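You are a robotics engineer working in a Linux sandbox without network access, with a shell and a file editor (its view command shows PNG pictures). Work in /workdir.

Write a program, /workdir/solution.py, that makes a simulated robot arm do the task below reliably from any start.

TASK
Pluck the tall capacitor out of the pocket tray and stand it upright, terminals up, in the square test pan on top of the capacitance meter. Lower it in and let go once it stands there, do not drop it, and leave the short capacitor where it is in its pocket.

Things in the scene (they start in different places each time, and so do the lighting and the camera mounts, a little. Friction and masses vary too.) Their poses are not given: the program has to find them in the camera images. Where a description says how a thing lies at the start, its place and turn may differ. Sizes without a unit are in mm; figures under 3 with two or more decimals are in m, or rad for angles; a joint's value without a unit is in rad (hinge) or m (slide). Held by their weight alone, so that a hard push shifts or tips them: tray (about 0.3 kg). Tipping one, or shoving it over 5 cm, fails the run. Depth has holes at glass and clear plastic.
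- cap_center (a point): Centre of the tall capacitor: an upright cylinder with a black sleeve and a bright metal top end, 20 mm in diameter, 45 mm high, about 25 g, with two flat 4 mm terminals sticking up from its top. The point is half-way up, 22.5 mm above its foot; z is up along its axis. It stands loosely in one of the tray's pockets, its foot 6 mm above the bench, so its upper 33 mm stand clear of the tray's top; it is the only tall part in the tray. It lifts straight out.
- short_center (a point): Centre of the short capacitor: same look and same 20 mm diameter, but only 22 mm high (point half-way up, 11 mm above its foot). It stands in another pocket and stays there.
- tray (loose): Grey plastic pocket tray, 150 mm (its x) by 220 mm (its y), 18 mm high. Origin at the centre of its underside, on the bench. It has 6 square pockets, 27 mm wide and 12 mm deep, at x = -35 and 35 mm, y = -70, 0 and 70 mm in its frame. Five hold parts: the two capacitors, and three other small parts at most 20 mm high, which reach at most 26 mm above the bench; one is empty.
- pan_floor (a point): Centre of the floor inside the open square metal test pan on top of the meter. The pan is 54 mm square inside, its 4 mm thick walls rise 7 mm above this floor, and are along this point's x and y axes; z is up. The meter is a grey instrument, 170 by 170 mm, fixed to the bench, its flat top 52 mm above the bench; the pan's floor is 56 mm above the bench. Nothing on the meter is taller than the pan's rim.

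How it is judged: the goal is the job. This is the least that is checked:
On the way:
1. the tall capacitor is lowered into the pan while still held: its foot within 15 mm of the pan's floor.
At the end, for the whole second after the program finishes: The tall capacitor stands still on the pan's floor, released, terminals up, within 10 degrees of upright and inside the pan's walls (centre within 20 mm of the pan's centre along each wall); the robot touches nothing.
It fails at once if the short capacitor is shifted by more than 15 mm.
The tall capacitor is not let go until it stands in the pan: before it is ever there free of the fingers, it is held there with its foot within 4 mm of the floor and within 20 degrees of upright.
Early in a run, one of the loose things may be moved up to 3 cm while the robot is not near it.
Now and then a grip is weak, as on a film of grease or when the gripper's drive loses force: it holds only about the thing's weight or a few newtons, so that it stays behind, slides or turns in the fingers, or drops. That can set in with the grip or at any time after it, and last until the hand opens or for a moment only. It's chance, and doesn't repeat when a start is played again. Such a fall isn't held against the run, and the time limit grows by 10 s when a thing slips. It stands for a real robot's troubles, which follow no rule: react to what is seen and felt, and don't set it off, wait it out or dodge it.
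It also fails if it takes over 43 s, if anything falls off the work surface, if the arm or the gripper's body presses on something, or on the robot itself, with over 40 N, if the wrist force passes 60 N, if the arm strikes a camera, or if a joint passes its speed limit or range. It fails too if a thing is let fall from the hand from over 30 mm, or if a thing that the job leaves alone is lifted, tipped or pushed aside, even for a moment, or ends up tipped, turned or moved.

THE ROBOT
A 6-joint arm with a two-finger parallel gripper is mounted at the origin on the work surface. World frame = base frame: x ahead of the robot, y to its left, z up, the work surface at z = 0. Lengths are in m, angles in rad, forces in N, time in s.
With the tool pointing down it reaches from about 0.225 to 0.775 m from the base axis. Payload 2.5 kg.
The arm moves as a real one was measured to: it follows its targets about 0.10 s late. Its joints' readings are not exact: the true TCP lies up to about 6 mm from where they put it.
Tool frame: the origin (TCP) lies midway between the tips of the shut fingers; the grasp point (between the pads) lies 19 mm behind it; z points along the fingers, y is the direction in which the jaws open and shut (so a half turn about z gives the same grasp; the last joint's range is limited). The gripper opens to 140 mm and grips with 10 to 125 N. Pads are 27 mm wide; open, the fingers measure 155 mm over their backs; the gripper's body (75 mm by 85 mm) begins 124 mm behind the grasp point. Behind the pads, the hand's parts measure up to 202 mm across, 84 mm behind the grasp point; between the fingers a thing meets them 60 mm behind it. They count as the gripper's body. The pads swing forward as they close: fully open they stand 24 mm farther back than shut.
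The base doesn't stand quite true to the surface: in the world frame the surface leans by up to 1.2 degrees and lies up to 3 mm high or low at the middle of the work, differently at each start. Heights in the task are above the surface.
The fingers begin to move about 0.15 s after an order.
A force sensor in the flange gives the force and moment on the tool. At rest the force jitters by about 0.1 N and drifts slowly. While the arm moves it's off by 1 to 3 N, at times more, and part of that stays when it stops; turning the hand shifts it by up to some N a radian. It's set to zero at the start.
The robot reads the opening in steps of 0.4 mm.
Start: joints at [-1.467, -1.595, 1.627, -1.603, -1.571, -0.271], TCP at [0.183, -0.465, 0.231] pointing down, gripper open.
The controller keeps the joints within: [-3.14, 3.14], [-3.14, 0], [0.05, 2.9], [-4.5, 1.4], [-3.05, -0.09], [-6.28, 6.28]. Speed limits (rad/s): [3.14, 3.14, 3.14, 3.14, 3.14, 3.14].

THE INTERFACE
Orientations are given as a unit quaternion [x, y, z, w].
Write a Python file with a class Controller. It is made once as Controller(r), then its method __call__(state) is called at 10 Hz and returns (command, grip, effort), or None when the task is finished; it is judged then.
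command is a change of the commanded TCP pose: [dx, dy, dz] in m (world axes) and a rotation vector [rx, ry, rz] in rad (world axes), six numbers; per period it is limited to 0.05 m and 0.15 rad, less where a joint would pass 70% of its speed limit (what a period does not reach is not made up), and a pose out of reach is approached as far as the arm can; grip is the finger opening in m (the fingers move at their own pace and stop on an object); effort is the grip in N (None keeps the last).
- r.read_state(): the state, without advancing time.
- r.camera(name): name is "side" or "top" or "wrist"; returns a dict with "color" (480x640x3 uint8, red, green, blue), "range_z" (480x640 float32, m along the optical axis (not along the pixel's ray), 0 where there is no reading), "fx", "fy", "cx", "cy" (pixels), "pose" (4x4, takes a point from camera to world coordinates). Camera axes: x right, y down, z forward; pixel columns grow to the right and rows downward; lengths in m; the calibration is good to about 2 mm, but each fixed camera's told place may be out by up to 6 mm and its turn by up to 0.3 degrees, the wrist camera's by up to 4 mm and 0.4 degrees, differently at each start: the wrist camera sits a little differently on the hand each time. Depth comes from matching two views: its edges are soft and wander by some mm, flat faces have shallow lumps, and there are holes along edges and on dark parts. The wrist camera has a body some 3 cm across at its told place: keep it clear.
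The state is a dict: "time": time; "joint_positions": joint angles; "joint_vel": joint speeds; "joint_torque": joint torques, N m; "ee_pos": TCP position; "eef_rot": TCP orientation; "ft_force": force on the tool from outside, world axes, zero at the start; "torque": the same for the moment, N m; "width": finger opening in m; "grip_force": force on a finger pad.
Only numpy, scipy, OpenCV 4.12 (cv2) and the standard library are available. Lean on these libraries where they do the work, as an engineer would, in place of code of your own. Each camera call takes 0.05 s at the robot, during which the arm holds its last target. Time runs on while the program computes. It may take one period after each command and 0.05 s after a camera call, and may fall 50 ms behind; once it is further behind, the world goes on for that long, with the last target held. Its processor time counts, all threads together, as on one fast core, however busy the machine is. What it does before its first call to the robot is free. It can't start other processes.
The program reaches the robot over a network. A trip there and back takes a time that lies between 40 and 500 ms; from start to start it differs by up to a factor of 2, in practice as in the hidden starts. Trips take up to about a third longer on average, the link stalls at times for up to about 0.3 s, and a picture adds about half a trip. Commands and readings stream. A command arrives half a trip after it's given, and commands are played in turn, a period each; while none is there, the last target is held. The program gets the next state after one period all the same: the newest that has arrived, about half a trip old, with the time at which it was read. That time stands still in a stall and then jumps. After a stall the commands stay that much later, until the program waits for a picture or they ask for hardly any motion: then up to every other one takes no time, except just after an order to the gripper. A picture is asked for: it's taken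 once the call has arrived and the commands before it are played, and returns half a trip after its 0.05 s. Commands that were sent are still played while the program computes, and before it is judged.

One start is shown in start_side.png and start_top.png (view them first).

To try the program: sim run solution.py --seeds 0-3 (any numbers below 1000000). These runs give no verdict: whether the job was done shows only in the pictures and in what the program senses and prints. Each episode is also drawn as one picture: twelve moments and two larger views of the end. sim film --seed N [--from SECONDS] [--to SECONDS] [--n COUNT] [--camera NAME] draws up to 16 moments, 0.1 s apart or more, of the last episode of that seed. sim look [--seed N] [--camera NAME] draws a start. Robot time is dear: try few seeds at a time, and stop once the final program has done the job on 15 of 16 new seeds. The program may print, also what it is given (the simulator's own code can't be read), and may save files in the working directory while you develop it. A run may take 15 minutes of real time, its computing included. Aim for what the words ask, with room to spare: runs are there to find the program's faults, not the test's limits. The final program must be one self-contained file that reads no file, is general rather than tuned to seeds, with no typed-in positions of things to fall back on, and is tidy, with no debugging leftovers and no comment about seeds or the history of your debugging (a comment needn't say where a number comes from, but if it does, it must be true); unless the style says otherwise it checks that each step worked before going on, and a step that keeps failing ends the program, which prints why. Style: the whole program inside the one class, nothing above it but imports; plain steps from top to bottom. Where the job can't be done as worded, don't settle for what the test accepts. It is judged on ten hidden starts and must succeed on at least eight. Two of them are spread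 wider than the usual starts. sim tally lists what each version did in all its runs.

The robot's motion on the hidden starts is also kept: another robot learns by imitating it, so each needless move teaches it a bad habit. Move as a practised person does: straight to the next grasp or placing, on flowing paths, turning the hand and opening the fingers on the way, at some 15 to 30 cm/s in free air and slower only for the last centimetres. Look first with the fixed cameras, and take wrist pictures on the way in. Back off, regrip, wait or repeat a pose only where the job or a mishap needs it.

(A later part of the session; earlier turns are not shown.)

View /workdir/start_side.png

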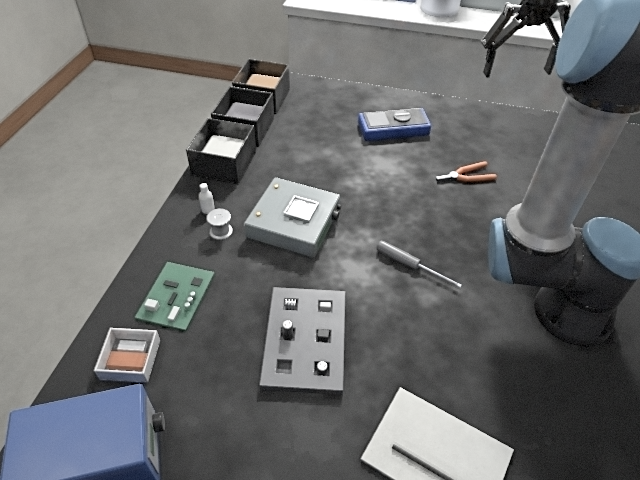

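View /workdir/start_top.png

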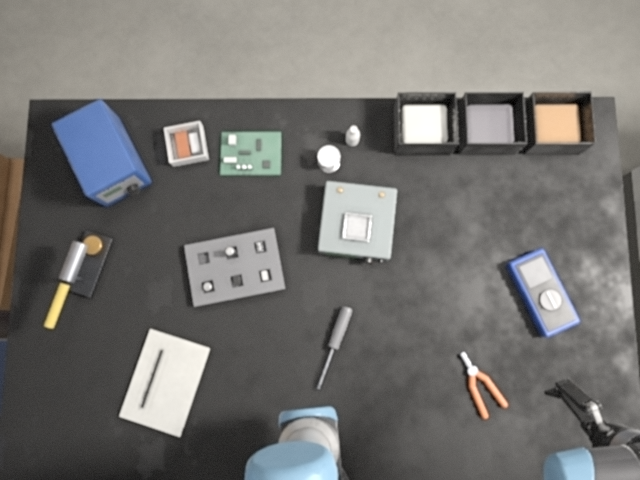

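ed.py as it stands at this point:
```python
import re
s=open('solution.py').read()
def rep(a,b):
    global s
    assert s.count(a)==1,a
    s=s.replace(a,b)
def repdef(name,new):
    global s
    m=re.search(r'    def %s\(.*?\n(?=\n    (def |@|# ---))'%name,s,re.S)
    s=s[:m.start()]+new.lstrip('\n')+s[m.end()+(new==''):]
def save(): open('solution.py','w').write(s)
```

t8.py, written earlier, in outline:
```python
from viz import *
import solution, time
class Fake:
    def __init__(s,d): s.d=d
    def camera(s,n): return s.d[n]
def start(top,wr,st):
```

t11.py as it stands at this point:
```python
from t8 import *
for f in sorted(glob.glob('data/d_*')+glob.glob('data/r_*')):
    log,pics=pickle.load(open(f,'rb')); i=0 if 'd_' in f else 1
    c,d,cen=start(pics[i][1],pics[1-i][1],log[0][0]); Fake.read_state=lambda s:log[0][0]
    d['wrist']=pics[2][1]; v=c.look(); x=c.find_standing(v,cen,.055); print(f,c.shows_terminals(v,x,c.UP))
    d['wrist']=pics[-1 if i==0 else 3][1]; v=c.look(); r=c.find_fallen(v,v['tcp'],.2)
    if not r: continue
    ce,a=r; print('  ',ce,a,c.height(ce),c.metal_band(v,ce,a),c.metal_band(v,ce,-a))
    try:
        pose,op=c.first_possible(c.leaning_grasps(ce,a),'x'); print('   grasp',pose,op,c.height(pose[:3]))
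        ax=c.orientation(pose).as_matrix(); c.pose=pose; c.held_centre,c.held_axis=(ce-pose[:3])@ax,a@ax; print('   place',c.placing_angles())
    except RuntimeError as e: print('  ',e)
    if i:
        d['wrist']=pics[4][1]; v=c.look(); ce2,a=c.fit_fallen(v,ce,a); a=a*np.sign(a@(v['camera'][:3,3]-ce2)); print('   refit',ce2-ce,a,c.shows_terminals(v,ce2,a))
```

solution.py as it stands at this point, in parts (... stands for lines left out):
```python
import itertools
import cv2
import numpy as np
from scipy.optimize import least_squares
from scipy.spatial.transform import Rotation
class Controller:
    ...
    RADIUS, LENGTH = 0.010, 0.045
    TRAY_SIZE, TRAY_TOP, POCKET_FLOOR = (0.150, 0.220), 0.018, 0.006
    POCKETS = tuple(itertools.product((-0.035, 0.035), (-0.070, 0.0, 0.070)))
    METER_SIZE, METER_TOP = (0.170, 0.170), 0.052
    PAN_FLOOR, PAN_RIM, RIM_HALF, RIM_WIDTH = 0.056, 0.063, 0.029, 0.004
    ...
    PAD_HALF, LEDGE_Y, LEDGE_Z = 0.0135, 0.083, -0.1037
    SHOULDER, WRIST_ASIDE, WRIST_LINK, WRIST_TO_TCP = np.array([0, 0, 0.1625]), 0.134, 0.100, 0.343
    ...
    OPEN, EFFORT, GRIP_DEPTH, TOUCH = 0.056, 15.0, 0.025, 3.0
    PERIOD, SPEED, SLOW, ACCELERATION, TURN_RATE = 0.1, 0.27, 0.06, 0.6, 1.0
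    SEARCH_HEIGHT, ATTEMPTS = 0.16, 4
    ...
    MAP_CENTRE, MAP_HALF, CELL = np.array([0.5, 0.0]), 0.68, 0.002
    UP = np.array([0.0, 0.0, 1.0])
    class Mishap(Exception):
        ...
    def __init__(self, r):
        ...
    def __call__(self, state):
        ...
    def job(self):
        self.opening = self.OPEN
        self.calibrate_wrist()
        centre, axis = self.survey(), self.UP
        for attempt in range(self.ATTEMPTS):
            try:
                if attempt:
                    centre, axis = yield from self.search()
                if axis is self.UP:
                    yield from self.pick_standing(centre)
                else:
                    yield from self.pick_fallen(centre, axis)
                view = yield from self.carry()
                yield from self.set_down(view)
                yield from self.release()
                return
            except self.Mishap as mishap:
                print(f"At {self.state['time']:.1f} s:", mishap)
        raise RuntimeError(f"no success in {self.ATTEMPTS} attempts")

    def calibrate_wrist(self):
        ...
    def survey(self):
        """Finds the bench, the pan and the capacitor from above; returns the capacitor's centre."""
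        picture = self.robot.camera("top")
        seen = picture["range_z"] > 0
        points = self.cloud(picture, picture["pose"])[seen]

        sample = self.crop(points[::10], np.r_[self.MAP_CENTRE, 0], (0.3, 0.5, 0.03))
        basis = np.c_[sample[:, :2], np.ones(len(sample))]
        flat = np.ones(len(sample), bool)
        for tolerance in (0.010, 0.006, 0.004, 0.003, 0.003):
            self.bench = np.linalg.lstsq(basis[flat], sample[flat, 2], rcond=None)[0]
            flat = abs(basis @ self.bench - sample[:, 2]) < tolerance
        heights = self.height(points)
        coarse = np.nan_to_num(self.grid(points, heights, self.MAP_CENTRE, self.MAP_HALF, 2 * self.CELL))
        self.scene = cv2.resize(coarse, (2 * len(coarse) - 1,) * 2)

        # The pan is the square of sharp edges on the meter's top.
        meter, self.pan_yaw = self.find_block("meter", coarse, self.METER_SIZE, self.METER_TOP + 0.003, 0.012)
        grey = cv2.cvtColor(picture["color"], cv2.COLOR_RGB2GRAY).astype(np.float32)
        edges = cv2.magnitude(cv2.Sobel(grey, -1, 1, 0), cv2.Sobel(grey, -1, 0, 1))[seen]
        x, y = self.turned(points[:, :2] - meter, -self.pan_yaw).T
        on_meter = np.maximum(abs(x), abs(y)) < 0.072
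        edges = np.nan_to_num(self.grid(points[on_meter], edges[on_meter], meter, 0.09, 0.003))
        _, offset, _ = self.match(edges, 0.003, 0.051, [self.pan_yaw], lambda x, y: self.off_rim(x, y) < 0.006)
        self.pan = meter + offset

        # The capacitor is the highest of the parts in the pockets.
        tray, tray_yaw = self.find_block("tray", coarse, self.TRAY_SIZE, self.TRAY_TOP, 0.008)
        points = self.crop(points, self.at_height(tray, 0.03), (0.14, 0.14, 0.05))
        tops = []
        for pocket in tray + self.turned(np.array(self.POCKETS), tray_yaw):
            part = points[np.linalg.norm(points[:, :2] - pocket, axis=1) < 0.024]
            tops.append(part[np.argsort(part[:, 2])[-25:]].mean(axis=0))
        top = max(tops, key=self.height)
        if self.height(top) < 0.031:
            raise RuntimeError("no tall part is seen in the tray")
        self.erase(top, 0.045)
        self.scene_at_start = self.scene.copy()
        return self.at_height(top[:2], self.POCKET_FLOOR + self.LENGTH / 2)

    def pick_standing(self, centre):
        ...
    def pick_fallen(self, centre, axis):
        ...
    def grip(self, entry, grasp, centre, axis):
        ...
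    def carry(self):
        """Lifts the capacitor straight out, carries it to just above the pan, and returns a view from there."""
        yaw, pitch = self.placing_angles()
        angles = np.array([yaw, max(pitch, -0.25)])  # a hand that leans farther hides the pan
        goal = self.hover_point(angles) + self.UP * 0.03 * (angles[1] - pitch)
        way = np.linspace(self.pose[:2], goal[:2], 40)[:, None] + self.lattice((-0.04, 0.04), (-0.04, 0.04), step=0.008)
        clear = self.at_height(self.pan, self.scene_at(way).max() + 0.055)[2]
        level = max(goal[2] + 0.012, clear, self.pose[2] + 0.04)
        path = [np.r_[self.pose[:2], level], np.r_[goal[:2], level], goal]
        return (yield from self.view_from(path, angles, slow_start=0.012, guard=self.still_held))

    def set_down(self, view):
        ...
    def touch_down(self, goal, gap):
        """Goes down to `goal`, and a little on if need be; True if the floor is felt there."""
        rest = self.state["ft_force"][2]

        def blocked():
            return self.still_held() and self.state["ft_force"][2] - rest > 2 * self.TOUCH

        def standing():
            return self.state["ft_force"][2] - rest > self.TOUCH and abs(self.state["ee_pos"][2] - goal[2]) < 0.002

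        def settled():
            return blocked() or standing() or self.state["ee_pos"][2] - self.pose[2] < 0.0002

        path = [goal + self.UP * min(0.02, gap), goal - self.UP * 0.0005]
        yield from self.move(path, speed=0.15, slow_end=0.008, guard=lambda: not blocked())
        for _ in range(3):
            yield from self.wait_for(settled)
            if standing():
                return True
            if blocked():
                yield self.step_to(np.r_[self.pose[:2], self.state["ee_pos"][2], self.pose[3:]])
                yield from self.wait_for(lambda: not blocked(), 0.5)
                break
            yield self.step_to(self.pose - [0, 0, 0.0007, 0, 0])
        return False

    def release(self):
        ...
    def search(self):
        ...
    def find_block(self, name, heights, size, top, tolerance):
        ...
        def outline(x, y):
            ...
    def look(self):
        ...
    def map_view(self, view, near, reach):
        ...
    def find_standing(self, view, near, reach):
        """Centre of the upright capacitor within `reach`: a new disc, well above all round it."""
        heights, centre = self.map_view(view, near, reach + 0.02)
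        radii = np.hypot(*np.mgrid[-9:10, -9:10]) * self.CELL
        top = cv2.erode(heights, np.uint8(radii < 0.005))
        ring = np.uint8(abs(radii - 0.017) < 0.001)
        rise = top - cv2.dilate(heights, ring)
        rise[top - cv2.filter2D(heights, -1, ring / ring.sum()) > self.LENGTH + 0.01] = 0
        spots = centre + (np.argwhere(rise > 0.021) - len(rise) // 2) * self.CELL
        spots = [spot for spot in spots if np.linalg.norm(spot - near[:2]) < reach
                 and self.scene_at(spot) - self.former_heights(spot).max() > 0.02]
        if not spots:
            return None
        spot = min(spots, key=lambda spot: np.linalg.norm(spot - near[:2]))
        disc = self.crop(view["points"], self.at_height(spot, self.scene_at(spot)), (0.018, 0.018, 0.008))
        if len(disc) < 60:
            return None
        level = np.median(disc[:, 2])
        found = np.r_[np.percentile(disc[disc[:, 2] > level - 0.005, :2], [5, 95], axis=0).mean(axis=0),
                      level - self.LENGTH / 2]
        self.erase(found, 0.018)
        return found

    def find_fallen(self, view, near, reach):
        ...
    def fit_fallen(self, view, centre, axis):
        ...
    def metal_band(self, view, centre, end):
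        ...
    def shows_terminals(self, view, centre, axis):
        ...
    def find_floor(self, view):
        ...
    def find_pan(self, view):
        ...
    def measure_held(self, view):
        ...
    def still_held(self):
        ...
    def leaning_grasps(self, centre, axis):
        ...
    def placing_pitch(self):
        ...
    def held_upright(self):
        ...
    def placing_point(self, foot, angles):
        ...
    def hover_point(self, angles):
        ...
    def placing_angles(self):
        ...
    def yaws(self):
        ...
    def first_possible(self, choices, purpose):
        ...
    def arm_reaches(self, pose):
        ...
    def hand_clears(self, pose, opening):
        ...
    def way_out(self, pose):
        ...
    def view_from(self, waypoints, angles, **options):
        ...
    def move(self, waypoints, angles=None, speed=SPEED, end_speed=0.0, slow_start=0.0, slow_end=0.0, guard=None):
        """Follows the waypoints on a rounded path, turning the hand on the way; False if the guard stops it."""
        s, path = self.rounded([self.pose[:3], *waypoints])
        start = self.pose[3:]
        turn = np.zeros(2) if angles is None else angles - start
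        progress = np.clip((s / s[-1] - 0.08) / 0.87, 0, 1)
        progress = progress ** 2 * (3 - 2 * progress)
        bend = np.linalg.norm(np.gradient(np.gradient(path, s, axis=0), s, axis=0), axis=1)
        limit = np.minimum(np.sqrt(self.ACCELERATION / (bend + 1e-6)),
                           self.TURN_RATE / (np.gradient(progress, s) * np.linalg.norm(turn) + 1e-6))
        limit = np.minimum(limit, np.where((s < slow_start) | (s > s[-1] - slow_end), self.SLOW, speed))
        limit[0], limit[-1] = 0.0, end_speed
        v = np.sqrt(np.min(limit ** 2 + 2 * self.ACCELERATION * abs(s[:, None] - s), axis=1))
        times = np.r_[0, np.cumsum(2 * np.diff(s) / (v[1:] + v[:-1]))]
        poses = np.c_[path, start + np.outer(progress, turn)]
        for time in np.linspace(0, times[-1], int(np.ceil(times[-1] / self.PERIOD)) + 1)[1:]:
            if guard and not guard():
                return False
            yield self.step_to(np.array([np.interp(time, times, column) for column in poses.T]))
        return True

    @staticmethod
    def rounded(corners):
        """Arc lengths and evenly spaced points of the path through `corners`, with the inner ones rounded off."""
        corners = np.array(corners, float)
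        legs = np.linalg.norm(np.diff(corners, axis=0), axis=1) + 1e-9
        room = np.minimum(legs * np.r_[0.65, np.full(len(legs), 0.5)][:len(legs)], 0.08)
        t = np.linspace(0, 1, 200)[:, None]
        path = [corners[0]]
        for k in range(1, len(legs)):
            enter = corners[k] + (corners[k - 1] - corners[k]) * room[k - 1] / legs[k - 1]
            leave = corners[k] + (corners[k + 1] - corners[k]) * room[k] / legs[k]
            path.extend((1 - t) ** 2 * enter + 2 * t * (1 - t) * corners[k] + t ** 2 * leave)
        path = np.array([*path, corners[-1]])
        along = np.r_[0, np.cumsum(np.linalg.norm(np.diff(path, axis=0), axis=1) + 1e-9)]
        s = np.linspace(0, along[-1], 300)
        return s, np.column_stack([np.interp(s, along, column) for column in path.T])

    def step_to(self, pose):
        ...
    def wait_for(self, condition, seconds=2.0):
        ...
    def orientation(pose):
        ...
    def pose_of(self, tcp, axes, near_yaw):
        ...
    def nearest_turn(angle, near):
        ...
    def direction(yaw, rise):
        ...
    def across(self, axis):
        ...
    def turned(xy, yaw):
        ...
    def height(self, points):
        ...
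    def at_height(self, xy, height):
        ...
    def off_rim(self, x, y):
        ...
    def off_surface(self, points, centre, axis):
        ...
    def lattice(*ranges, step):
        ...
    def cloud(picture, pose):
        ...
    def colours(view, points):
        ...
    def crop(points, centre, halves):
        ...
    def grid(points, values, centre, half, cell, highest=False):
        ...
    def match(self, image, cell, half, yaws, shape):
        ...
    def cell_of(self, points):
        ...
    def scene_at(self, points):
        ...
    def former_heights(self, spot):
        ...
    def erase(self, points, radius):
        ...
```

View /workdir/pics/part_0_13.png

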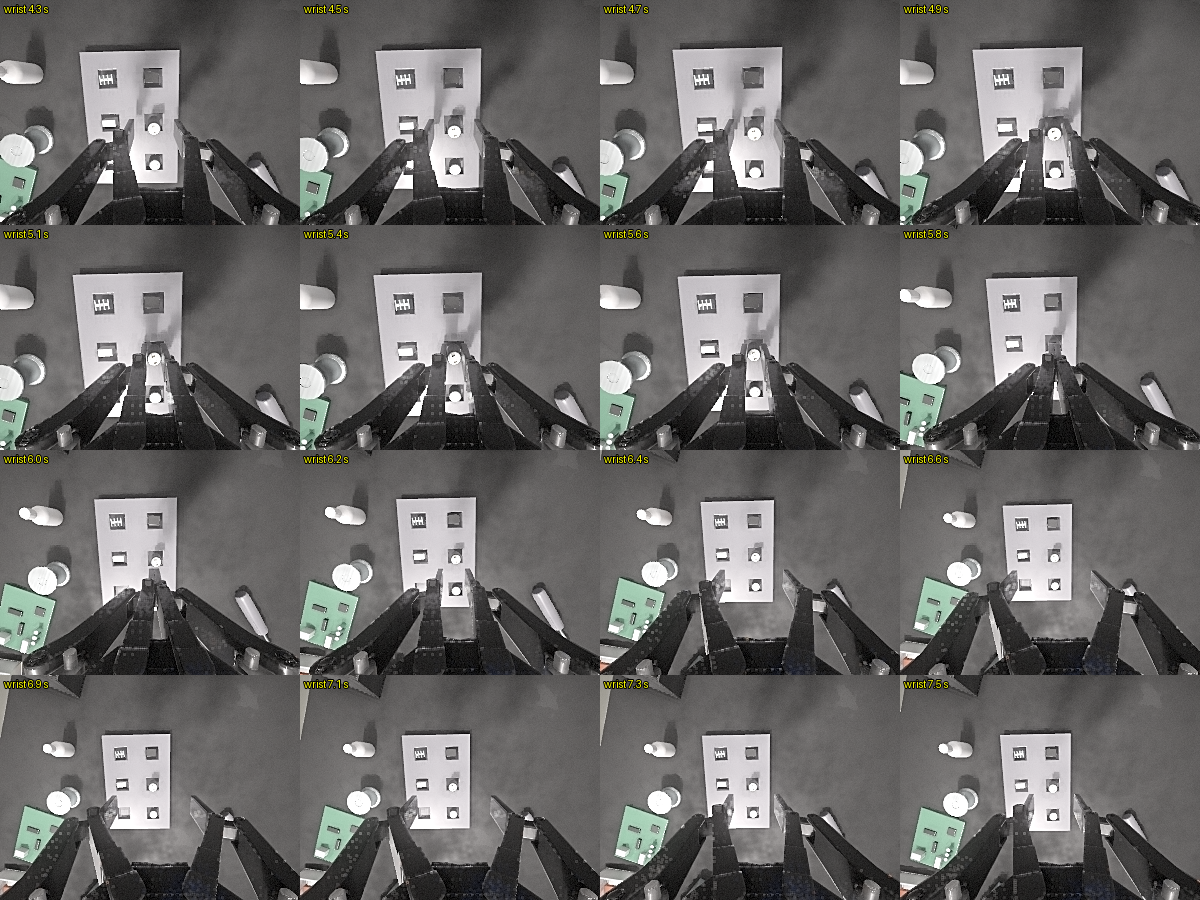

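```bash
cd /workdir; python3 - <<'E'
from ed import *
rep("if axis is self.UP:","if axis[2] > 0.98:")
rep("""        heights = self.height(points)
        coarse = np.nan_to_num(self.grid(points, heights, self.MAP_CENTRE, self.MAP_HALF, 2 * self.CELL))
""","""        things = points[self.height(points) < 0.18]  # anything higher is the parked arm
        coarse = np.nan_to_num(self.grid(things, self.height(things), self.MAP_CENTRE, self.MAP_HALF, 2 * self.CELL))
""")
rep("level = max(goal[2] + 0.012, clear","level = max(goal[2] + 0.022, clear")
rep("path = [goal + self.UP * min(0.02, gap), goal - self.UP * 0.0005]","path = [goal + self.UP * min(0.022, gap), goal - self.UP * 0.0001]")
rep("self.rounded([self.pose[:3], *waypoints])","self.rounded([self.pose[:3], *waypoints], straight_end=2 * slow_end)")
rep("def rounded(corners):","def rounded(corners, straight_end):")
rep("""        room = np.minimum(legs * np.r_[0.65, np.full(len(legs), 0.5)][:len(legs)], 0.08)
""","""        room = legs / 2
        room[0], room[-1] = 0.65 * legs[0], max(0.95 * legs[-1] - straight_end, 0.2 * legs[-1])
        room = np.minimum(room, 0.08)
""")
save()
E
cat > t14.py <<'E'
from t8 import *
rng=np.random.default_rng(0)
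def render(c,p,cam,ce,a):
    z=p['range_z'].copy(); q=(ce-cam[:3,3])@cam[:3,:3]; u,w=int(q[0]/q[2]*p['fx']+p['cx']),int(q[1]/q[2]*p['fy']+p['cy'])
    V,U=np.mgrid[w-40:w+40,u-40:u+40]; D=np.stack([(U-p['cx'])/p['fx'],(V-p['cy'])/p['fy'],np.ones(U.shape)],-1).reshape(-1,3)@cam[:3,:3].T
    t=np.full(len(D),q[2]-.04)
    for _ in range(40): t+=c.off_surface(cam[:3,3]+D*t[:,None],ce,a)/np.linalg.norm(D,axis=1)
    bg=cv2.medianBlur(z,5)[w-40:w+40,u-40:u+40]; t=np.minimum(t.reshape(80,80),bg).astype('f4')
    z[w-40:w+40,u-40:u+40]=cv2.GaussianBlur(t,(0,0),1.2)+rng.normal(0,.0003,(80,80)); return dict(p,range_z=z)
log,pics=pickle.load(open('data/r_610_-140.pkl','rb'))
log,pics=pickle.load(open('data/r_504_243.pkl','rb'));Fake.read_state=lambda s:log[0][0]
import io,contextlib
for tilt in (0,8,15,22,30,40):
  for yaw in (0.3,1.9,3.4,5):
    with contextlib.redirect_stdout(io.StringIO()): c,d,cen=start(pics[1][1],pics[0][1],log[0][0])
    d['wrist']=pics[2][1]; x=c.find_standing(c.look(),cen,.055)
    d['wrist']=pics[3][1]; v=c.look(); a=c.direction(yaw,np.radians(90-tilt)); t=np.radians(tilt)
    ce=c.at_height(x[:2]-c.direction(yaw,0)[:2]*.0035,.006+.01*np.sin(t))+a*.0225
    d['wrist']=render(c,pics[3][1],v['camera'],ce,a); v=c.look()
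    s=c.find_standing(v,ce,.2)
    if s is not None: print(tilt,yaw,'standing',s-ce); continue
    r=c.find_fallen(v,ce,.12)
    if not r or np.linalg.norm(r[0]-ce)>.03: print(tilt,yaw,'MISSED'); continue
    try: g=c.first_possible(c.leaning_grasps(*r),'x')
    except RuntimeError as e: g=e
    print(tilt,yaw,'fallen',r[0]-ce,np.degrees(np.arccos(r[1]@a)).round(),g)
E
python3 t14.py
```

```text
0 0.3 standing [ 0.0001  0.001  -0.0001]
0 1.9 standing [ 0.0001  0.001  -0.0002]
0 3.4 standing [ 0.0001  0.001  -0.0001]
0 5 standing [ 0.0002  0.001  -0.0001]
8 0.3 standing [ 0.0023  0.0017 -0.0003]
8 1.9 standing [-0.0007  0.0031 -0.0004]
8 3.4 standing [-0.0021  0.0005 -0.0004]
8 5 standing [ 0.0008 -0.0014 -0.0003]
15 0.3 standing [ 0.0039  0.0022 -0.0008]
15 1.9 standing [-0.0011  0.0049 -0.0008]
15 3.4 standing [-0.0038 -0.0001 -0.0008]
15 5 standing [ 0.0013 -0.0034 -0.0009]
22 0.3 standing [ 0.0057  0.0028 -0.0015]
22 1.9 standing [-0.0018  0.0064 -0.0014]
22 3.4 standing [-0.0056 -0.0008 -0.0015]
22 5 standing [ 0.0018 -0.0053 -0.0015]
30 0.3 standing [ 0.0072  0.0033 -0.0024]
30 1.9 fallen [-0.0013 -0.0019 -0.0002] 8.0 (array([ 0.5781, -0.2249,  0.0206,  1.7396,  0.6227]), 0.042)
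30 3.4 MISSED
30 5 MISSED
40 0.3 fallen [ 0.     -0.0003 -0.0002] 1.0 (array([ 0.5906, -0.2265,  0.0199,  0.3381,  0.65  ]), 0.042)
40 1.9 fallen [-0.0002 -0.0004 -0.0005] 2.0 (array([ 0.5783, -0.2205,  0.0196,  1.8445,  0.65  ]), 0.042)
40 3.4 fallen [-0.0005 -0.0002  0.0004] 0.0 (array([ 0.5721, -0.2315,  0.0205, -2.8909,  0.65  ]), 0.042)
40 5 fallen [ 0.     -0.0004  0.0003] 0.0 (array([ 0.5843, -0.2383,  0.0204, -1.285 ,  0.65  ]), 0.042)
```

```bash
cd /workdir; sed -i 's/np.argwhere(rise > 0.021)/np.argwhere(rise > 0.017)/' solution.py; sed -i 's/(0,8,15,22,30,40)/(26,30,33,36,45)/' t14.py; python3 t14.py; python3 t11.py | grep -v survey | grep -c True
cat > shift_tail.py <<'E'
_B3=Controller
class Controller(_B3):
    def survey(s):
        cam=s.robot.camera; 
        centre=super().survey(); pan=s.pan
        k=int(pan[0]*1e5+pan[1]*1e4)%8; d=np.array([np.cos(k*np.pi/4),np.sin(k*np.pi/4)])*0.034
        n=np.rint(d/s.CELL).astype(int)
        i,j=s.cell_of(centre)
        for m in (s.scene,s.scene_at_start): m[i-50:i+50,j-50:j+50]=np.roll(m,n,(0,1))[i-50:i+50,j-50:j+50]
        print('told a place off by',d.round(3))
        return s.at_height(centre[:2]+d,s.height(centre))
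E
cat solution.py log_tail.py nom_tail.py shift_tail.py > dev.py; sim run dev.py --seeds 17-20
```

```text
26 0.3 standing [ 0.0066  0.003  -0.002 ]
26 1.9 standing [-0.0022  0.0071 -0.002 ]
26 3.4 standing [-0.0066 -0.0009 -0.002 ]
26 5 standing [ 0.0022 -0.0061 -0.002 ]
30 0.3 standing [ 0.0071  0.0033 -0.0024]
30 1.9 standing [-0.0024  0.0078 -0.0023]
30 3.4 standing [-0.0073 -0.0012 -0.0025]
30 5 standing [ 0.0025 -0.0069 -0.0023]
33 0.3 standing [ 0.0077  0.0036 -0.0029]
33 1.9 standing [-0.0026  0.008  -0.0026]
33 3.4 standing [-0.0078 -0.0015 -0.0027]
33 5 standing [ 0.0026 -0.0074 -0.0028]
36 0.3 fallen [-0.0006 -0.0006 -0.0007] 2.0 (array([ 0.5889, -0.2272,  0.0197,  0.3633,  0.6489]), 0.042)
36 1.9 fallen [-0.0005 -0.001  -0.0008] 4.0 (array([ 0.5783, -0.2222,  0.0197,  1.788 ,  0.65  ]), 0.042)
36 3.4 fallen [-0.0008 -0.0004  0.0011] 1.0 (array([ 0.5728, -0.2314,  0.0215, -2.8987,  0.6308]), 0.042)
36 5 MISSED
45 0.3 fallen [0.0007 0.0001 0.0005] 0.0 (array([ 0.5925, -0.2257,  0.02  ,  0.3096,  0.65  ]), 0.042)
45 1.9 fallen [-0.0001 -0.0001 -0.0003] 0.0 (array([ 0.5781, -0.2189,  0.0193,  1.9066,  0.65  ]), 0.042)
45 3.4 fallen [-0.0009 -0.0004  0.0008] 0.0 (array([ 0.5704, -0.232 ,  0.0205, -2.8865,  0.65  ]), 0.042)
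45 5 fallen [ 0.0027 -0.0088  0.0087] 1.0 (array([ 0.5873, -0.2479,  0.0284, -1.2809,  0.65  ]), 0.042)
20
seed 17: ran (11.9 s, 0.11 s of it while the program computed)
  peaks (forces smoothed over 0.04 s; joint_speed as a share of its limit): {'wrist_N': 5.57, 'joint_speed': 0.19}
  printed:
    told a place off by [-0.    -0.034]
    grip 4.6667 [0.6512 0.1173 0.0277] [0. 0. 1.] 0.0282 [ 0.65   0.117  0.093 -1.196  0.   ] 0.056
    pan [0.006  0.0015]
    held [ 0.      0.     -0.0025] [-0.0017  0.     -0.0028] [ 0.  0. -1.] [-0.01 -0.   -1.  ]
    touch True 0.0379 0.0003
    release 9.3917 [ 0.497 -0.121  0.071 -1.196  0.   ] [-0.7  0.1  7. ]
    terminals True [ 0.0014 -0.002 ] 0.0786
    Done: the capacitor stands in the pan.
    saved n_496_-120
seed 18: ran (11.88 s, 0.11 s of it while the program computed)
  peaks (forces smoothed over 0.04 s; joint_speed as a share of its limit): {'wrist_N': 4.58, 'joint_speed': 0.17}
  printed:
    told a place off by [-0.    -0.034]
    grip 3.5417 [ 0.4661 -0.2777  0.0244] [0. 0. 1.] 0.0284 [ 0.465 -0.278  0.09  -1.196  0.   ] 0.056
    pan [-0.012  0.   ]
    held [ 0.      0.     -0.0025] [-0.0021 -0.     -0.0024] [ 0.  0. -1.] [-0.01 -0.   -1.  ]
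    touch True 0.0392 -0.0004
    release 9.2 [ 0.576  0.171  0.075 -1.196 -0.   ] [-0.7 -0.8  4.7]
    terminals True [ 0.0007 -0.0019] 0.0777
    Done: the capacitor stands in the pan.
    saved n_575_173
seed 19: ran (11.43 s, 0.12 s of it while the program computed)
  peaks (forces smoothed over 0.04 s; joint_speed as a share of its limit): {'wrist_N': 4.05, 'joint_speed': 0.17}
  printed:
    told a place off by [-0.034  0.   ]
    grip 3.6167 [ 0.5746 -0.2577  0.0218] [0. 0. 1.] 0.0285 [ 0.573 -0.256  0.087 -1.196  0.   ] 0.056
    pan [-0.0075 -0.006 ]
    held [ 0.      0.     -0.0025] [-0.0029 -0.     -0.003 ] [ 0.  0. -1.] [ 0.01  0.   -1.  ]
    touch True 0.0385 0.0002
    release 8.925 [ 0.505  0.223  0.073 -1.196  0.   ] [-1.3  0.5  5.5]
    terminals True [ 0.0008 -0.0016] 0.0783
    Done: the capacitor stands in the pan.
    saved n_504_226
seed 20: ran (11.43 s, 0.11 s of it while the program computed)
  peaks (forces smoothed over 0.04 s; joint_speed as a share of its limit): {'wrist_N': 5.78, 'joint_speed': 0.18}
  printed:
    told a place off by [-0.    -0.034]
    grip 3.125 [ 0.4992 -0.4104  0.0293] [0. 0. 1.] 0.0294 [ 0.498 -0.41   0.095 -1.196  0.   ] 0.056
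    pan [-0.006  0.003]
    held [ 0.      0.     -0.0025] [-0.0017  0.     -0.0027] [ 0.  0. -1.] [-0.02 -0.   -1.  ]
    touch True 0.0342 0.0003
    release 8.825 [ 0.464  0.206  0.068 -1.196  0.   ] [-0.9  0.   6.5]
    terminals True [ 0.0009 -0.001 ] 0.0791
    Done: the capacitor stands in the pan.
    saved n_463_208
seed 17 drawn, picture: /workdir/pics/film_30_17.png
seed 18 drawn, picture: /workdir/pics/film_30_18.png
seed 19 drawn, picture: /workdir/pics/film_30_19.png
seed 20 drawn, picture: /workdir/pics/film_30_20.png
4 run
```

```bash
cd /workdir; awk 'length>120{print FILENAME": "FNR}' solution.py; wc -l solution.py; sed -n 1,470p solution.py | head -c 29000
```

```text
714 solution.py
import itertools

import cv2
import numpy as np
from scipy.optimize import least_squares
from scipy.spatial.transform import Rotation


class Controller:
    """Stands the tall capacitor from the pocket tray in the meter's test pan.

    A hand pose is (x, y, z, yaw, pitch) of the TCP. The jaws are always level,
    and pitch 0 points the fingers straight down. The capacitor's pose is its
    centre and its axis, which runs from the foot to the terminals. Heights are
    above the bench. Methods that move the arm yield one command per period.
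    """

    # The things.
    RADIUS, LENGTH = 0.010, 0.045
    TRAY_SIZE, TRAY_TOP, POCKET_FLOOR = (0.150, 0.220), 0.018, 0.006
    POCKETS = tuple(itertools.product((-0.035, 0.035), (-0.070, 0.0, 0.070)))
    METER_SIZE, METER_TOP = (0.170, 0.170), 0.052
    PAN_FLOOR, PAN_RIM, RIM_HALF, RIM_WIDTH = 0.056, 0.063, 0.029, 0.004

    # The robot. The ledge is a flat on each finger that faces the wrist camera.
    PAD_HALF, LEDGE_Y, LEDGE_Z = 0.0135, 0.083, -0.1037
    SHOULDER, WRIST_ASIDE, WRIST_LINK, WRIST_TO_TCP = np.array([0, 0, 0.1625]), 0.134, 0.100, 0.343

    # Grip and motion.
    OPEN, EFFORT, GRIP_DEPTH, TOUCH = 0.056, 15.0, 0.025, 3.0
    PERIOD, SPEED, SLOW, ACCELERATION, TURN_RATE = 0.1, 0.27, 0.06, 0.6, 1.0
    SEARCH_HEIGHT, ATTEMPTS = 0.16, 4

    # The height map of the bench.
    MAP_CENTRE, MAP_HALF, CELL = np.array([0.5, 0.0]), 0.68, 0.002
    UP = np.array([0.0, 0.0, 1.0])

    class Mishap(Exception):
        """The capacitor is not in the hand and has to be looked for."""

    def __init__(self, r):
        cv2.setNumThreads(1)
        self.robot = r
        self.steps = self.job()

    def __call__(self, state):
        self.state = state
        try:
            return next(self.steps), self.opening, self.EFFORT
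        except StopIteration:
            print("Done: the capacitor stands in the pan.")
        except RuntimeError as reason:
            print("Stopped:", reason)
        return None

    # ------------------------------------------------------------------ the job

    def job(self):
        self.opening = self.OPEN
        self.calibrate_wrist()
        centre, axis = self.survey(), self.UP
        for attempt in range(self.ATTEMPTS):
            try:
                if attempt:
                    centre, axis = yield from self.search()
                if axis[2] > 0.98:
                    yield from self.pick_standing(centre)
                else:
                    yield from self.pick_fallen(centre, axis)
                view = yield from self.carry()
                yield from self.set_down(view)
                yield from self.release()
                return
            except self.Mishap as mishap:
                print(f"At {self.state['time']:.1f} s:", mishap)
        raise RuntimeError(f"no success in {self.ATTEMPTS} attempts")

    def calibrate_wrist(self):
        """Measures the wrist camera's mounting error on the open fingers."""
        axes = Rotation.from_quat(self.state["eef_rot"]).as_matrix()
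        self.pose = self.pose_of(self.state["ee_pos"], axes, 0.0)
        tool = np.r_[np.c_[axes, self.state["ee_pos"]], [[0, 0, 0, 1]]]
        picture = self.robot.camera("wrist")
        self.mount = np.linalg.inv(tool) @ picture["pose"]
        x, y, z = self.cloud(picture, self.mount)[picture["range_z"] > 0].T
        pads = [(abs(y - side * self.state["width"] / 2) < 0.014) & (abs(x) < 0.025) & (abs(z + 0.05) < 0.015)
                for side in (-1, 1)]
        faces = [y[pad & (abs(x) < 0.007)] for pad in pads]
        if min(map(len, faces)) < 50:
            raise RuntimeError("the wrist camera does not see the finger pads")
        error_x = np.mean([np.percentile(x[pad], 97) for pad in pads]) - self.PAD_HALF
        error_y = np.mean([np.median(face) for face in faces])
        ledge = z[(abs(abs(y - error_y) - self.LEDGE_Y) < 0.003) & (abs(x - error_x) < 0.005)
                  & (abs(z - self.LEDGE_Z) < 0.01)]
        error_z = np.median(ledge) - self.LEDGE_Z if len(ledge) > 50 else 0.0
        self.mount_error = np.array([error_x, error_y, error_z])

    def survey(self):
        """Finds the bench, the pan and the capacitor from above; returns the capacitor's centre."""
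        picture = self.robot.camera("top")
        seen = picture["range_z"] > 0
        points = self.cloud(picture, picture["pose"])[seen]

        sample = self.crop(points[::10], np.r_[self.MAP_CENTRE, 0], (0.3, 0.5, 0.03))
        basis = np.c_[sample[:, :2], np.ones(len(sample))]
        flat = np.ones(len(sample), bool)
        for tolerance in (0.010, 0.006, 0.004, 0.003, 0.003):
            self.bench = np.linalg.lstsq(basis[flat], sample[flat, 2], rcond=None)[0]
            flat = abs(basis @ self.bench - sample[:, 2]) < tolerance
        things = points[self.height(points) < 0.18]  # anything higher is the parked arm
        coarse = np.nan_to_num(self.grid(things, self.height(things), self.MAP_CENTRE, self.MAP_HALF, 2 * self.CELL))
        self.scene = cv2.resize(coarse, (2 * len(coarse) - 1,) * 2)

        # The pan is the square of sharp edges on the meter's top.
        meter, self.pan_yaw = self.find_block("meter", coarse, self.METER_SIZE, self.METER_TOP + 0.003, 0.012)
        grey = cv2.cvtColor(picture["color"], cv2.COLOR_RGB2GRAY).astype(np.float32)
        edges = cv2.magnitude(cv2.Sobel(grey, -1, 1, 0), cv2.Sobel(grey, -1, 0, 1))[seen]
        x, y = self.turned(points[:, :2] - meter, -self.pan_yaw).T
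        on_meter = np.maximum(abs(x), abs(y)) < 0.072
        edges = np.nan_to_num(self.grid(points[on_meter], edges[on_meter], meter, 0.09, 0.003))
        _, offset, _ = self.match(edges, 0.003, 0.051, [self.pan_yaw], lambda x, y: self.off_rim(x, y) < 0.006)
        self.pan = meter + offset

        # The capacitor is the highest of the parts in the pockets.
        tray, tray_yaw = self.find_block("tray", coarse, self.TRAY_SIZE, self.TRAY_TOP, 0.008)
        points = self.crop(points, self.at_height(tray, 0.03), (0.14, 0.14, 0.05))
        tops = []
        for pocket in tray + self.turned(np.array(self.POCKETS), tray_yaw):
            part = points[np.linalg.norm(points[:, :2] - pocket, axis=1) < 0.024]
            tops.append(part[np.argsort(part[:, 2])[-25:]].mean(axis=0))
        top = max(tops, key=self.height)
        if self.height(top) < 0.031:
            raise RuntimeError("no tall part is seen in the tray")
        self.erase(top, 0.045)
        self.scene_at_start = self.scene.copy()
        return self.at_height(top[:2], self.POCKET_FLOOR + self.LENGTH / 2)

    def pick_standing(self, centre):
        """Grips the upright capacitor from above, after a wrist picture on the way in."""
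        top = centre + self.UP * self.LENGTH / 2
        grasp = top - self.UP * self.GRIP_DEPTH
        choices = ((np.r_[grasp, yaw, 0], opening) for opening in (self.OPEN, 0.036) for yaw in self.yaws())
        pose, self.opening = self.first_possible(choices, "grip the capacitor")
        self.last_seen, self.grasp_opening = centre[:2], self.opening
        view = yield from self.view_from([top + self.UP * 0.12, top + self.UP * 0.075], pose[3:])
        found = self.find_standing(view, centre, 0.055)
        if found is not None and np.linalg.norm((found - centre)[:2]) > 0.02:
            view = yield from self.view_from([found + self.UP * 0.065], pose[3:])
            found = self.find_standing(view, found, 0.02)
        if found is None:
            raise self.Mishap("the capacitor is not standing where it was")
        top = found + self.UP * self.LENGTH / 2
        yield from self.grip(top + self.UP * 0.03, top - self.UP * self.GRIP_DEPTH, found, self.UP)

    def pick_fallen(self, centre, axis):
        """Grips the fallen capacitor with the hand leaning over its terminals, so as to stand it up later."""
        for _ in range(2):
            pose, self.opening = self.first_possible(self.leaning_grasps(centre, axis), "grip the fallen capacitor")
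            self.last_seen, self.grasp_opening = centre[:2], self.opening
            back = self.way_out(pose)
            path = [pose[:3] + back * 0.06 + self.UP * 0.07, pose[:3] + back * 0.06]
            view = yield from self.view_from(path, pose[3:])
            found = self.fit_fallen(view, centre, axis)
            if found is None:
                raise self.Mishap("the capacitor is not lying where it was")
            if self.shows_terminals(view, *found):
                grasp = pose[:3] + found[0] - centre
                yield from self.grip(grasp + back * 0.035, grasp, *found)
                return
            centre, axis = found[0], -found[1]
            yield from self.move([self.at_height(self.pose[:2], self.SEARCH_HEIGHT + 0.03)], [self.pose[3], 0.0])
        raise RuntimeError("neither end of the fallen capacitor shows its terminals")

    def grip(self, entry, grasp, centre, axis):
        """Goes in by way of `entry`, closes the fingers, and checks that they are on the capacitor."""
        rest = self.state["ft_force"]
        arrived = yield from self.move([entry, grasp], speed=0.18, slow_end=0.015,
                                       guard=lambda: np.linalg.norm(self.state["ft_force"] - rest) < 10)
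        if not arrived:
            raise self.Mishap("the fingers met something on the way in")
        self.opening = 0.0
        yield from self.wait_for(lambda: self.state["grip_force"] > 3 or self.state["width"] < 0.021)
        yield np.zeros(6)
        if not 0.014 < self.state["width"] < 0.026:
            raise self.Mishap("the fingers did not close on the capacitor")
        axes = self.orientation(self.pose).as_matrix()
        self.held_centre, self.held_axis = (centre - grasp) @ axes, axis @ axes

    def carry(self):
        """Lifts the capacitor straight out, carries it to just above the pan, and returns a view from there."""
        yaw, pitch = self.placing_angles()
        angles = np.array([yaw, max(pitch, -0.25)])  # a hand that leans farther hides the pan
        goal = self.hover_point(angles) + self.UP * 0.03 * (angles[1] - pitch)
        way = np.linspace(self.pose[:2], goal[:2], 40)[:, None] + self.lattice((-0.04, 0.04), (-0.04, 0.04), step=0.008)
        clear = self.at_height(self.pan, self.scene_at(way).max() + 0.055)[2]
        level = max(goal[2] + 0.022, clear, self.pose[2] + 0.04)
        path = [np.r_[self.pose[:2], level], np.r_[goal[:2], level], goal]
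        return (yield from self.view_from(path, angles, slow_start=0.012, guard=self.still_held))

    def set_down(self, view):
        """Lowers the capacitor upright until the pan's floor is felt, or is seen to be, under its foot."""
        self.still_held()
        self.find_pan(view)
        for _ in range(self.ATTEMPTS):
            if not self.held_upright():
                angles = self.placing_angles()
                hover = self.hover_point(angles)
                view = yield from self.view_from([hover + self.UP * 0.02, hover], angles, guard=self.still_held)
            self.still_held()
            self.measure_held(view)
            if self.held_upright():
                goal = self.placing_point(self.find_floor(view), self.pose[3:])
                gap = view["tcp"][2] - goal[2]
                if gap < 0.001 or (yield from self.touch_down(goal, gap)):
                    return
                view = self.look()
        raise RuntimeError("the capacitor does not come to stand on the pan's floor")

    def touch_down(self, goal, gap):
        """Goes down to `goal`, and a little on if need be; True if the floor is felt there."""
        rest = self.state["ft_force"][2]

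        def blocked():
            return self.still_held() and self.state["ft_force"][2] - rest > 2 * self.TOUCH

        def standing():
            return self.state["ft_force"][2] - rest > self.TOUCH and abs(self.state["ee_pos"][2] - goal[2]) < 0.002

        def settled():
            return blocked() or standing() or self.state["ee_pos"][2] - self.pose[2] < 0.0002

        path = [goal + self.UP * min(0.022, gap), goal - self.UP * 0.0001]
        yield from self.move(path, speed=0.15, slow_end=0.008, guard=lambda: not blocked())
        for _ in range(3):
            yield from self.wait_for(settled)
            if standing():
                return True
            if blocked():
                yield self.step_to(np.r_[self.pose[:2], self.state["ee_pos"][2], self.pose[3:]])
                yield from self.wait_for(lambda: not blocked(), 0.5)
                break
            yield self.step_to(self.pose - [0, 0, 0.0007, 0, 0])
        return False

    def release(self):
        """Lets go, backs out, and checks that the capacitor stands in the pan."""
        self.opening = 0.042
        if not (yield from self.wait_for(lambda: self.state["width"] > 0.028)):
            raise RuntimeError("the fingers do not open")
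        self.last_seen = self.pan
        view = yield from self.view_from([self.pose[:3] + self.way_out(self.pose) * 0.07], self.pose[3:], speed=0.2)
        wanted = self.find_floor(view) + self.UP * self.LENGTH / 2
        found = self.find_standing(view, wanted, 0.026)
        if found is None or abs(found[2] - wanted[2]) > 0.004:
            raise self.Mishap("the capacitor is not standing in the pan")
        if not self.shows_terminals(view, found, self.UP):
            raise RuntimeError("the capacitor stands in the pan, but its terminals are not seen on top")

    def search(self):
        """Looks down on the place where the capacitor was lost, then around it; returns its pose."""
        self.opening = 0.1 if self.height(self.pose[:3]) > 0.095 else self.grasp_opening
        for offset in ((0, 0), (-0.12, 0), (0.12, 0)):
            spot = self.at_height(self.last_seen + self.turned(np.array(offset), self.pose[3]), self.SEARCH_HEIGHT)
            rise = self.pose[:3] + self.UP * max(spot[2] - self.pose[2], 0.001)
            view = yield from self.view_from([rise, spot], [self.pose[3], 0.0])
            found = self.find_standing(view, spot, 0.2)
            if found is not None:
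                return found, self.UP
            found = self.find_fallen(view, spot, 0.2)
            if found is not None:
                return found
            self.opening = 0.1
        raise RuntimeError("the lost capacitor is nowhere to be seen with room for the fingers")

    # ---------------------------------------------------------------- perception

    def find_block(self, name, heights, size, top, tolerance):
        """Centre and yaw of the flat-topped block of the given size and height."""
        cell = 4 * self.CELL
        mask = cv2.blur((abs(heights - top) < tolerance).astype(np.float32), (3, 3))[::2, ::2]

        def outline(x, y):
            beyond = np.maximum(abs(x) - size[0] / 2, abs(y) - size[1] / 2)
            return 2 * np.clip(0.5 - beyond / cell, 0, 1) - np.clip(2.5 - beyond / cell, 0, 1)

        area, offset, yaw = self.match(mask, cell, 0.16, np.arange(0, np.pi, 0.05), outline)
        if area < 0.5 * np.prod(size):
            raise RuntimeError(f"the {name} is not in view")
        return self.MAP_CENTRE + offset, yaw

    def look(self):
        """Takes a wrist picture, and brings the bench's level into line with it."""
        picture = self.robot.camera("wrist")
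        tool = picture["pose"] @ np.linalg.inv(self.mount)
        camera = picture["pose"].copy()
        camera[:3, 3] -= tool[:3, :3] @ self.mount_error
        depth = picture["range_z"]
        spread = cv2.morphologyEx(cv2.medianBlur(depth, 3), cv2.MORPH_GRADIENT, np.ones((3, 3)))
        points = self.cloud(picture, camera)[(depth > 0) & (spread < 0.009)]
        self.state = self.robot.read_state()
        heights = self.height(self.crop(points[::8], self.at_height(tool[:2, 3], 0), (0.22, 0.22, 0.025)))
        heights = heights[heights < 0.012]
        if len(heights) > 500:
            self.bench[2] += np.median(heights[heights < np.percentile(heights, 20) + 0.006])
        return {"picture": picture, "camera": camera, "points": points, "tcp": tool[:3, 3], "axes": tool[:3, :3]}

    def map_view(self, view, near, reach):
        """Enters the view around `near` into the height map; returns that patch and its centre."""
        middle, n = self.cell_of(near), round(reach / self.CELL)
        middle = np.clip(middle, n, len(self.scene) - 1 - n)
        centre = self.MAP_CENTRE - self.MAP_HALF + middle * self.CELL
        points = self.crop(view["points"], self.at_height(centre, 0.06), (reach, reach, 0.08))
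        points = points[(points - view["tcp"]) @ view["axes"][:, 2] > 0.005]
        fresh = self.grid(points, self.height(points), centre, reach, self.CELL, highest=True)
        patch = self.scene[middle[0] - n:middle[0] + n + 1, middle[1] - n:middle[1] + n + 1]
        np.copyto(patch, fresh, where=~np.isnan(fresh))
        return cv2.medianBlur(patch.copy(), 3), centre

    def find_standing(self, view, near, reach):
        """Centre of the upright capacitor within `reach`: a new disc, well above all round it."""
        heights, centre = self.map_view(view, near, reach + 0.02)
        radii = np.hypot(*np.mgrid[-9:10, -9:10]) * self.CELL
        top = cv2.erode(heights, np.uint8(radii < 0.005))
        ring = np.uint8(abs(radii - 0.017) < 0.001)
        rise = top - cv2.dilate(heights, ring)
        rise[top - cv2.filter2D(heights, -1, ring / ring.sum()) > self.LENGTH + 0.01] = 0
        spots = centre + (np.argwhere(rise > 0.017) - len(rise) // 2) * self.CELL
        spots = [spot for spot in spots if np.linalg.norm(spot - near[:2]) < reach
                 and self.scene_at(spot) - self.former_heights(spot).max() > 0.02]
        if not spots:
            return None
        spot = min(spots, key=lambda spot: np.linalg.norm(spot - near[:2]))
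        disc = self.crop(view["points"], self.at_height(spot, self.scene_at(spot)), (0.018, 0.018, 0.008))
        if len(disc) < 60:
            return None
        level = np.median(disc[:, 2])
        found = np.r_[np.percentile(disc[disc[:, 2] > level - 0.005, :2], [5, 95], axis=0).mean(axis=0),
                      level - self.LENGTH / 2]
        self.erase(found, 0.018)
        return found

    def find_fallen(self, view, near, reach):
        """Pose of the lying or leaning capacitor: a new ridge of its size, to which a cylinder fits."""
        heights, centre = self.map_view(view, near, reach)
        middle = len(heights) // 2
        body = cv2.erode(heights, np.ones((3, 3)))
        ridges = []
        for yaw in np.arange(0, np.pi, np.pi / 16):
            turn = cv2.getRotationMatrix2D((middle, middle), -np.degrees(yaw), 1)
            top, ground = (cv2.warpAffine(h, turn, h.shape, borderValue=1.0) for h in (body, heights))
            rise = top - np.maximum(np.roll(ground, 7, axis=1), np.roll(ground, -7, axis=1))
            ridge = np.clip((rise - 0.007) / 0.005, 0, 1) * (rise < 0.04)
            beyond = cv2.blur(ridge, (1, 5))
            score = cv2.blur(ridge, (3, 21)) - np.maximum(np.roll(beyond, 16, axis=0), np.roll(beyond, -16, axis=0))
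            for _ in range(3):
                _, best, _, (j, i) = cv2.minMaxLoc(score)
                spot = centre + self.turned((np.array([i, j]) - middle) * self.CELL, yaw)
                if top[i, j] - np.percentile(self.former_heights(spot), 80) > 0.012:
                    ridges.append((best, yaw, self.at_height(spot, top[i, j] - self.RADIUS)))
                cv2.circle(score, (j, i), 15, 0, -1)
        for score, yaw, spot in sorted(ridges, key=lambda ridge: -ridge[0])[:8]:
            found = score > 0.45 and self.fit_fallen(view, spot, np.array([np.cos(yaw), np.sin(yaw), 0]))
            if found:
                centre, axis = found
                self.erase(centre + np.outer(np.linspace(-0.015, 0.015, 5), axis), 0.014)
                if abs(axis[2]) > 0.7:
                    return centre, axis * np.sign(axis[2])
                return centre, max(axis, -axis, key=lambda end: self.metal_band(view, centre, end))
        return None

    def fit_fallen(self, view, centre, axis):
        """Fits the capacitor's shape to the points near a rough pose; None if it does not fit."""
        points = self.crop(view["points"], centre, (0.04, 0.04, 0.035))
        for reach in (0.009, 0.006, 0.004):
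            upper = (points - centre) @ self.across(axis)[1] > 0.001
            near = points[upper & (self.off_surface(points, centre, axis) < reach)]
            if len(near) < 100:
                return None
            near = near[::len(near) // 300 + 1]
            yaw, rise = np.arctan2(axis[1], axis[0]), np.arcsin(axis[2])
            fit = least_squares(lambda p: self.off_surface(near, centre + p[:3], self.direction(*p[3:])),
                                [0, 0, 0, yaw, rise], loss="cauchy", f_scale=0.0015,
                                x_scale=[0.001] * 3 + [0.05] * 2, ftol=1e-3, max_nfev=20)
            centre, axis = centre + fit.x[:3], self.direction(*fit.x[3:])
        on_surface = near[abs(fit.fun) < 0.002]
        if len(on_surface) < 0.7 * len(near) or np.ptp(on_surface @ axis) < 0.5 * self.LENGTH:
            return None
        along = np.percentile((on_surface - centre) @ axis, [2, 98])
        if np.ptp(along) > 0.75 * self.LENGTH:
            centre = centre + axis * along.mean()
        return centre, axis

    def metal_band(self, view, centre, end):
        """How strongly a thin bright band crosses the given end of the lying capacitor."""
        side, above = self.across(end)
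        strip = np.arange(0.008, 0.037, 0.0005)[:, None, None] * end + np.linspace(-0.005, 0.005, 7)[:, None] * side
        profile = self.colours(view, centre + above * 0.008 + strip).mean(axis=(1, 2))[:, None]
        return cv2.morphologyEx(profile, cv2.MORPH_TOPHAT, np.ones((17, 1)))[8:-8].max()

    def shows_terminals(self, view, centre, axis):
        """Whether the end that faces the camera has bright metal or brass on it; the foot is plain black."""
        patch = self.lattice((-0.005, 0.005), (-0.005, 0.005), step=0.001) @ self.across(axis)
        face = self.colours(view, (centre + axis * self.LENGTH / 2 + patch)[None])[0]
        whole = view["picture"]["color"][::8, ::8].reshape(-1, 3).astype(float)
        warmth, usual = ((rgb[:, 0] - rgb[:, 2]) / (rgb[:, 0] + rgb[:, 2] + 20) for rgb in (face, whole))
        return np.percentile(face.mean(axis=1), 90) > 130 or np.percentile(warmth, 90) - np.median(usual) > 0.05

    def find_floor(self, view):
        """Centre of the pan's floor, its level taken from the meter's top around the pan."""
        points = self.crop(view["points"], self.at_height(self.pan, self.METER_TOP), (0.08, 0.08, 0.012))
        around = self.height(points[np.linalg.norm(points[:, :2] - self.pan, axis=1) > 0.045])
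        if len(around) < 300:
            raise RuntimeError("the meter's top is not under the hand")
        return self.at_height(self.pan, np.median(around) - self.METER_TOP + self.PAN_FLOOR)

    def find_pan(self, view):
        """Corrects the pan's place by matching a square to its rim."""
        floor = self.find_floor(view)
        points = self.crop(view["points"], floor, (0.075, 0.075, 0.015))
        rise = self.grid(points, self.height(points) - self.height(floor), self.pan, 0.075, 0.0015)
        rim = abs(rise - (self.PAN_RIM - self.PAN_FLOOR)) < 0.004
        area, offset, _ = self.match(rim, 0.0015, 0.045, self.pan_yaw + np.linspace(-0.15, 0.15, 7),
                                     lambda x, y: np.clip(1.5 - 2 * self.off_rim(x, y) / self.RIM_WIDTH, 0, 1))
        if area < 0.2 * 8 * self.RIM_HALF * self.RIM_WIDTH:
            raise RuntimeError("the pan's rim is not seen under the hand")
        self.pan = self.pan + offset

    def measure_held(self, view):
        """Measures how the capacitor sits in the fingers, in case it has slid or turned."""
        points = (self.crop(view["points"], view["tcp"], (0.06,) * 3) - view["tcp"]) @ view["axes"]
        points = self.crop(points, (0, 0, 0), (0.04, 0.006, 0.05))
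        points = points[self.height(points @ view["axes"].T + view["tcp"]) > self.PAN_RIM + 0.008]
        if len(points) < 80:
            return
        points = points[::len(points) // 300 + 1]
        upright = self.UP @ view["axes"]
        centre = upright * (np.percentile(points @ upright, 85) - self.LENGTH / 2)
        rise = np.arctan2(upright[2], upright[0])
        fit = least_squares(lambda p: self.off_surface(points, centre + [p[0], 0, p[1]], self.direction(0, p[2])),
                            [0, 0, rise], loss="cauchy", f_scale=0.0007, x_scale=[0.001, 0.001, 0.05],
                            ftol=1e-3, max_nfev=25)
        if np.mean(abs(fit.fun) < 0.0015) > 0.6:
            self.held_centre, self.held_axis = centre + [fit.x[0], 0, fit.x[1]], self.direction(0, fit.x[2])

    def still_held(self):
        """True while the fingers are on the capacitor; raises Mishap once they have shut on nothing."""
        if self.state["width"] < 0.005:
            raise self.Mishap("the capacitor slipped out of the fingers")
        if self.state["width"] > 0.016:
            self.last_seen = self.state["ee_pos"][:2]
        return True

    # ------------------------------------------------------------ choosing poses

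    def leaning_grasps(self, centre, axis):
        """Hand poses and openings for a fallen capacitor, best first; the pads reach `bite` below its axis."""
        yaw = self.nearest_turn(np.arctan2(axis[1], axis[0]), self.pose[3])
        tilt = np.arccos(axis[2])
        for bite, opening, lean in itertools.product((0.007, 0.004), (0.042, 0.032), (0.65, 0.5, 0.35, 0.22)):
            pitch = min(lean + max(tilt - np.pi / 2, 0), tilt, 0.95)
            tcp = centre + axis * (self.LENGTH / 2 - self.GRIP_DEPTH)
            tcp[2] += (self.PAD_HALF * np.sin(pitch) - bite) * (abs(axis[2]) < 0.3)
            if tilt - pitch < 1.4:
                yield np.r_[tcp, yaw, pitch], opening

    def placing_pitch(self):
        """The hand's pitch at which the held capacitor is upright."""
        return -np.arctan2(self.held_axis[0], -self.held_axis[2])

    def held_upright(self):
```

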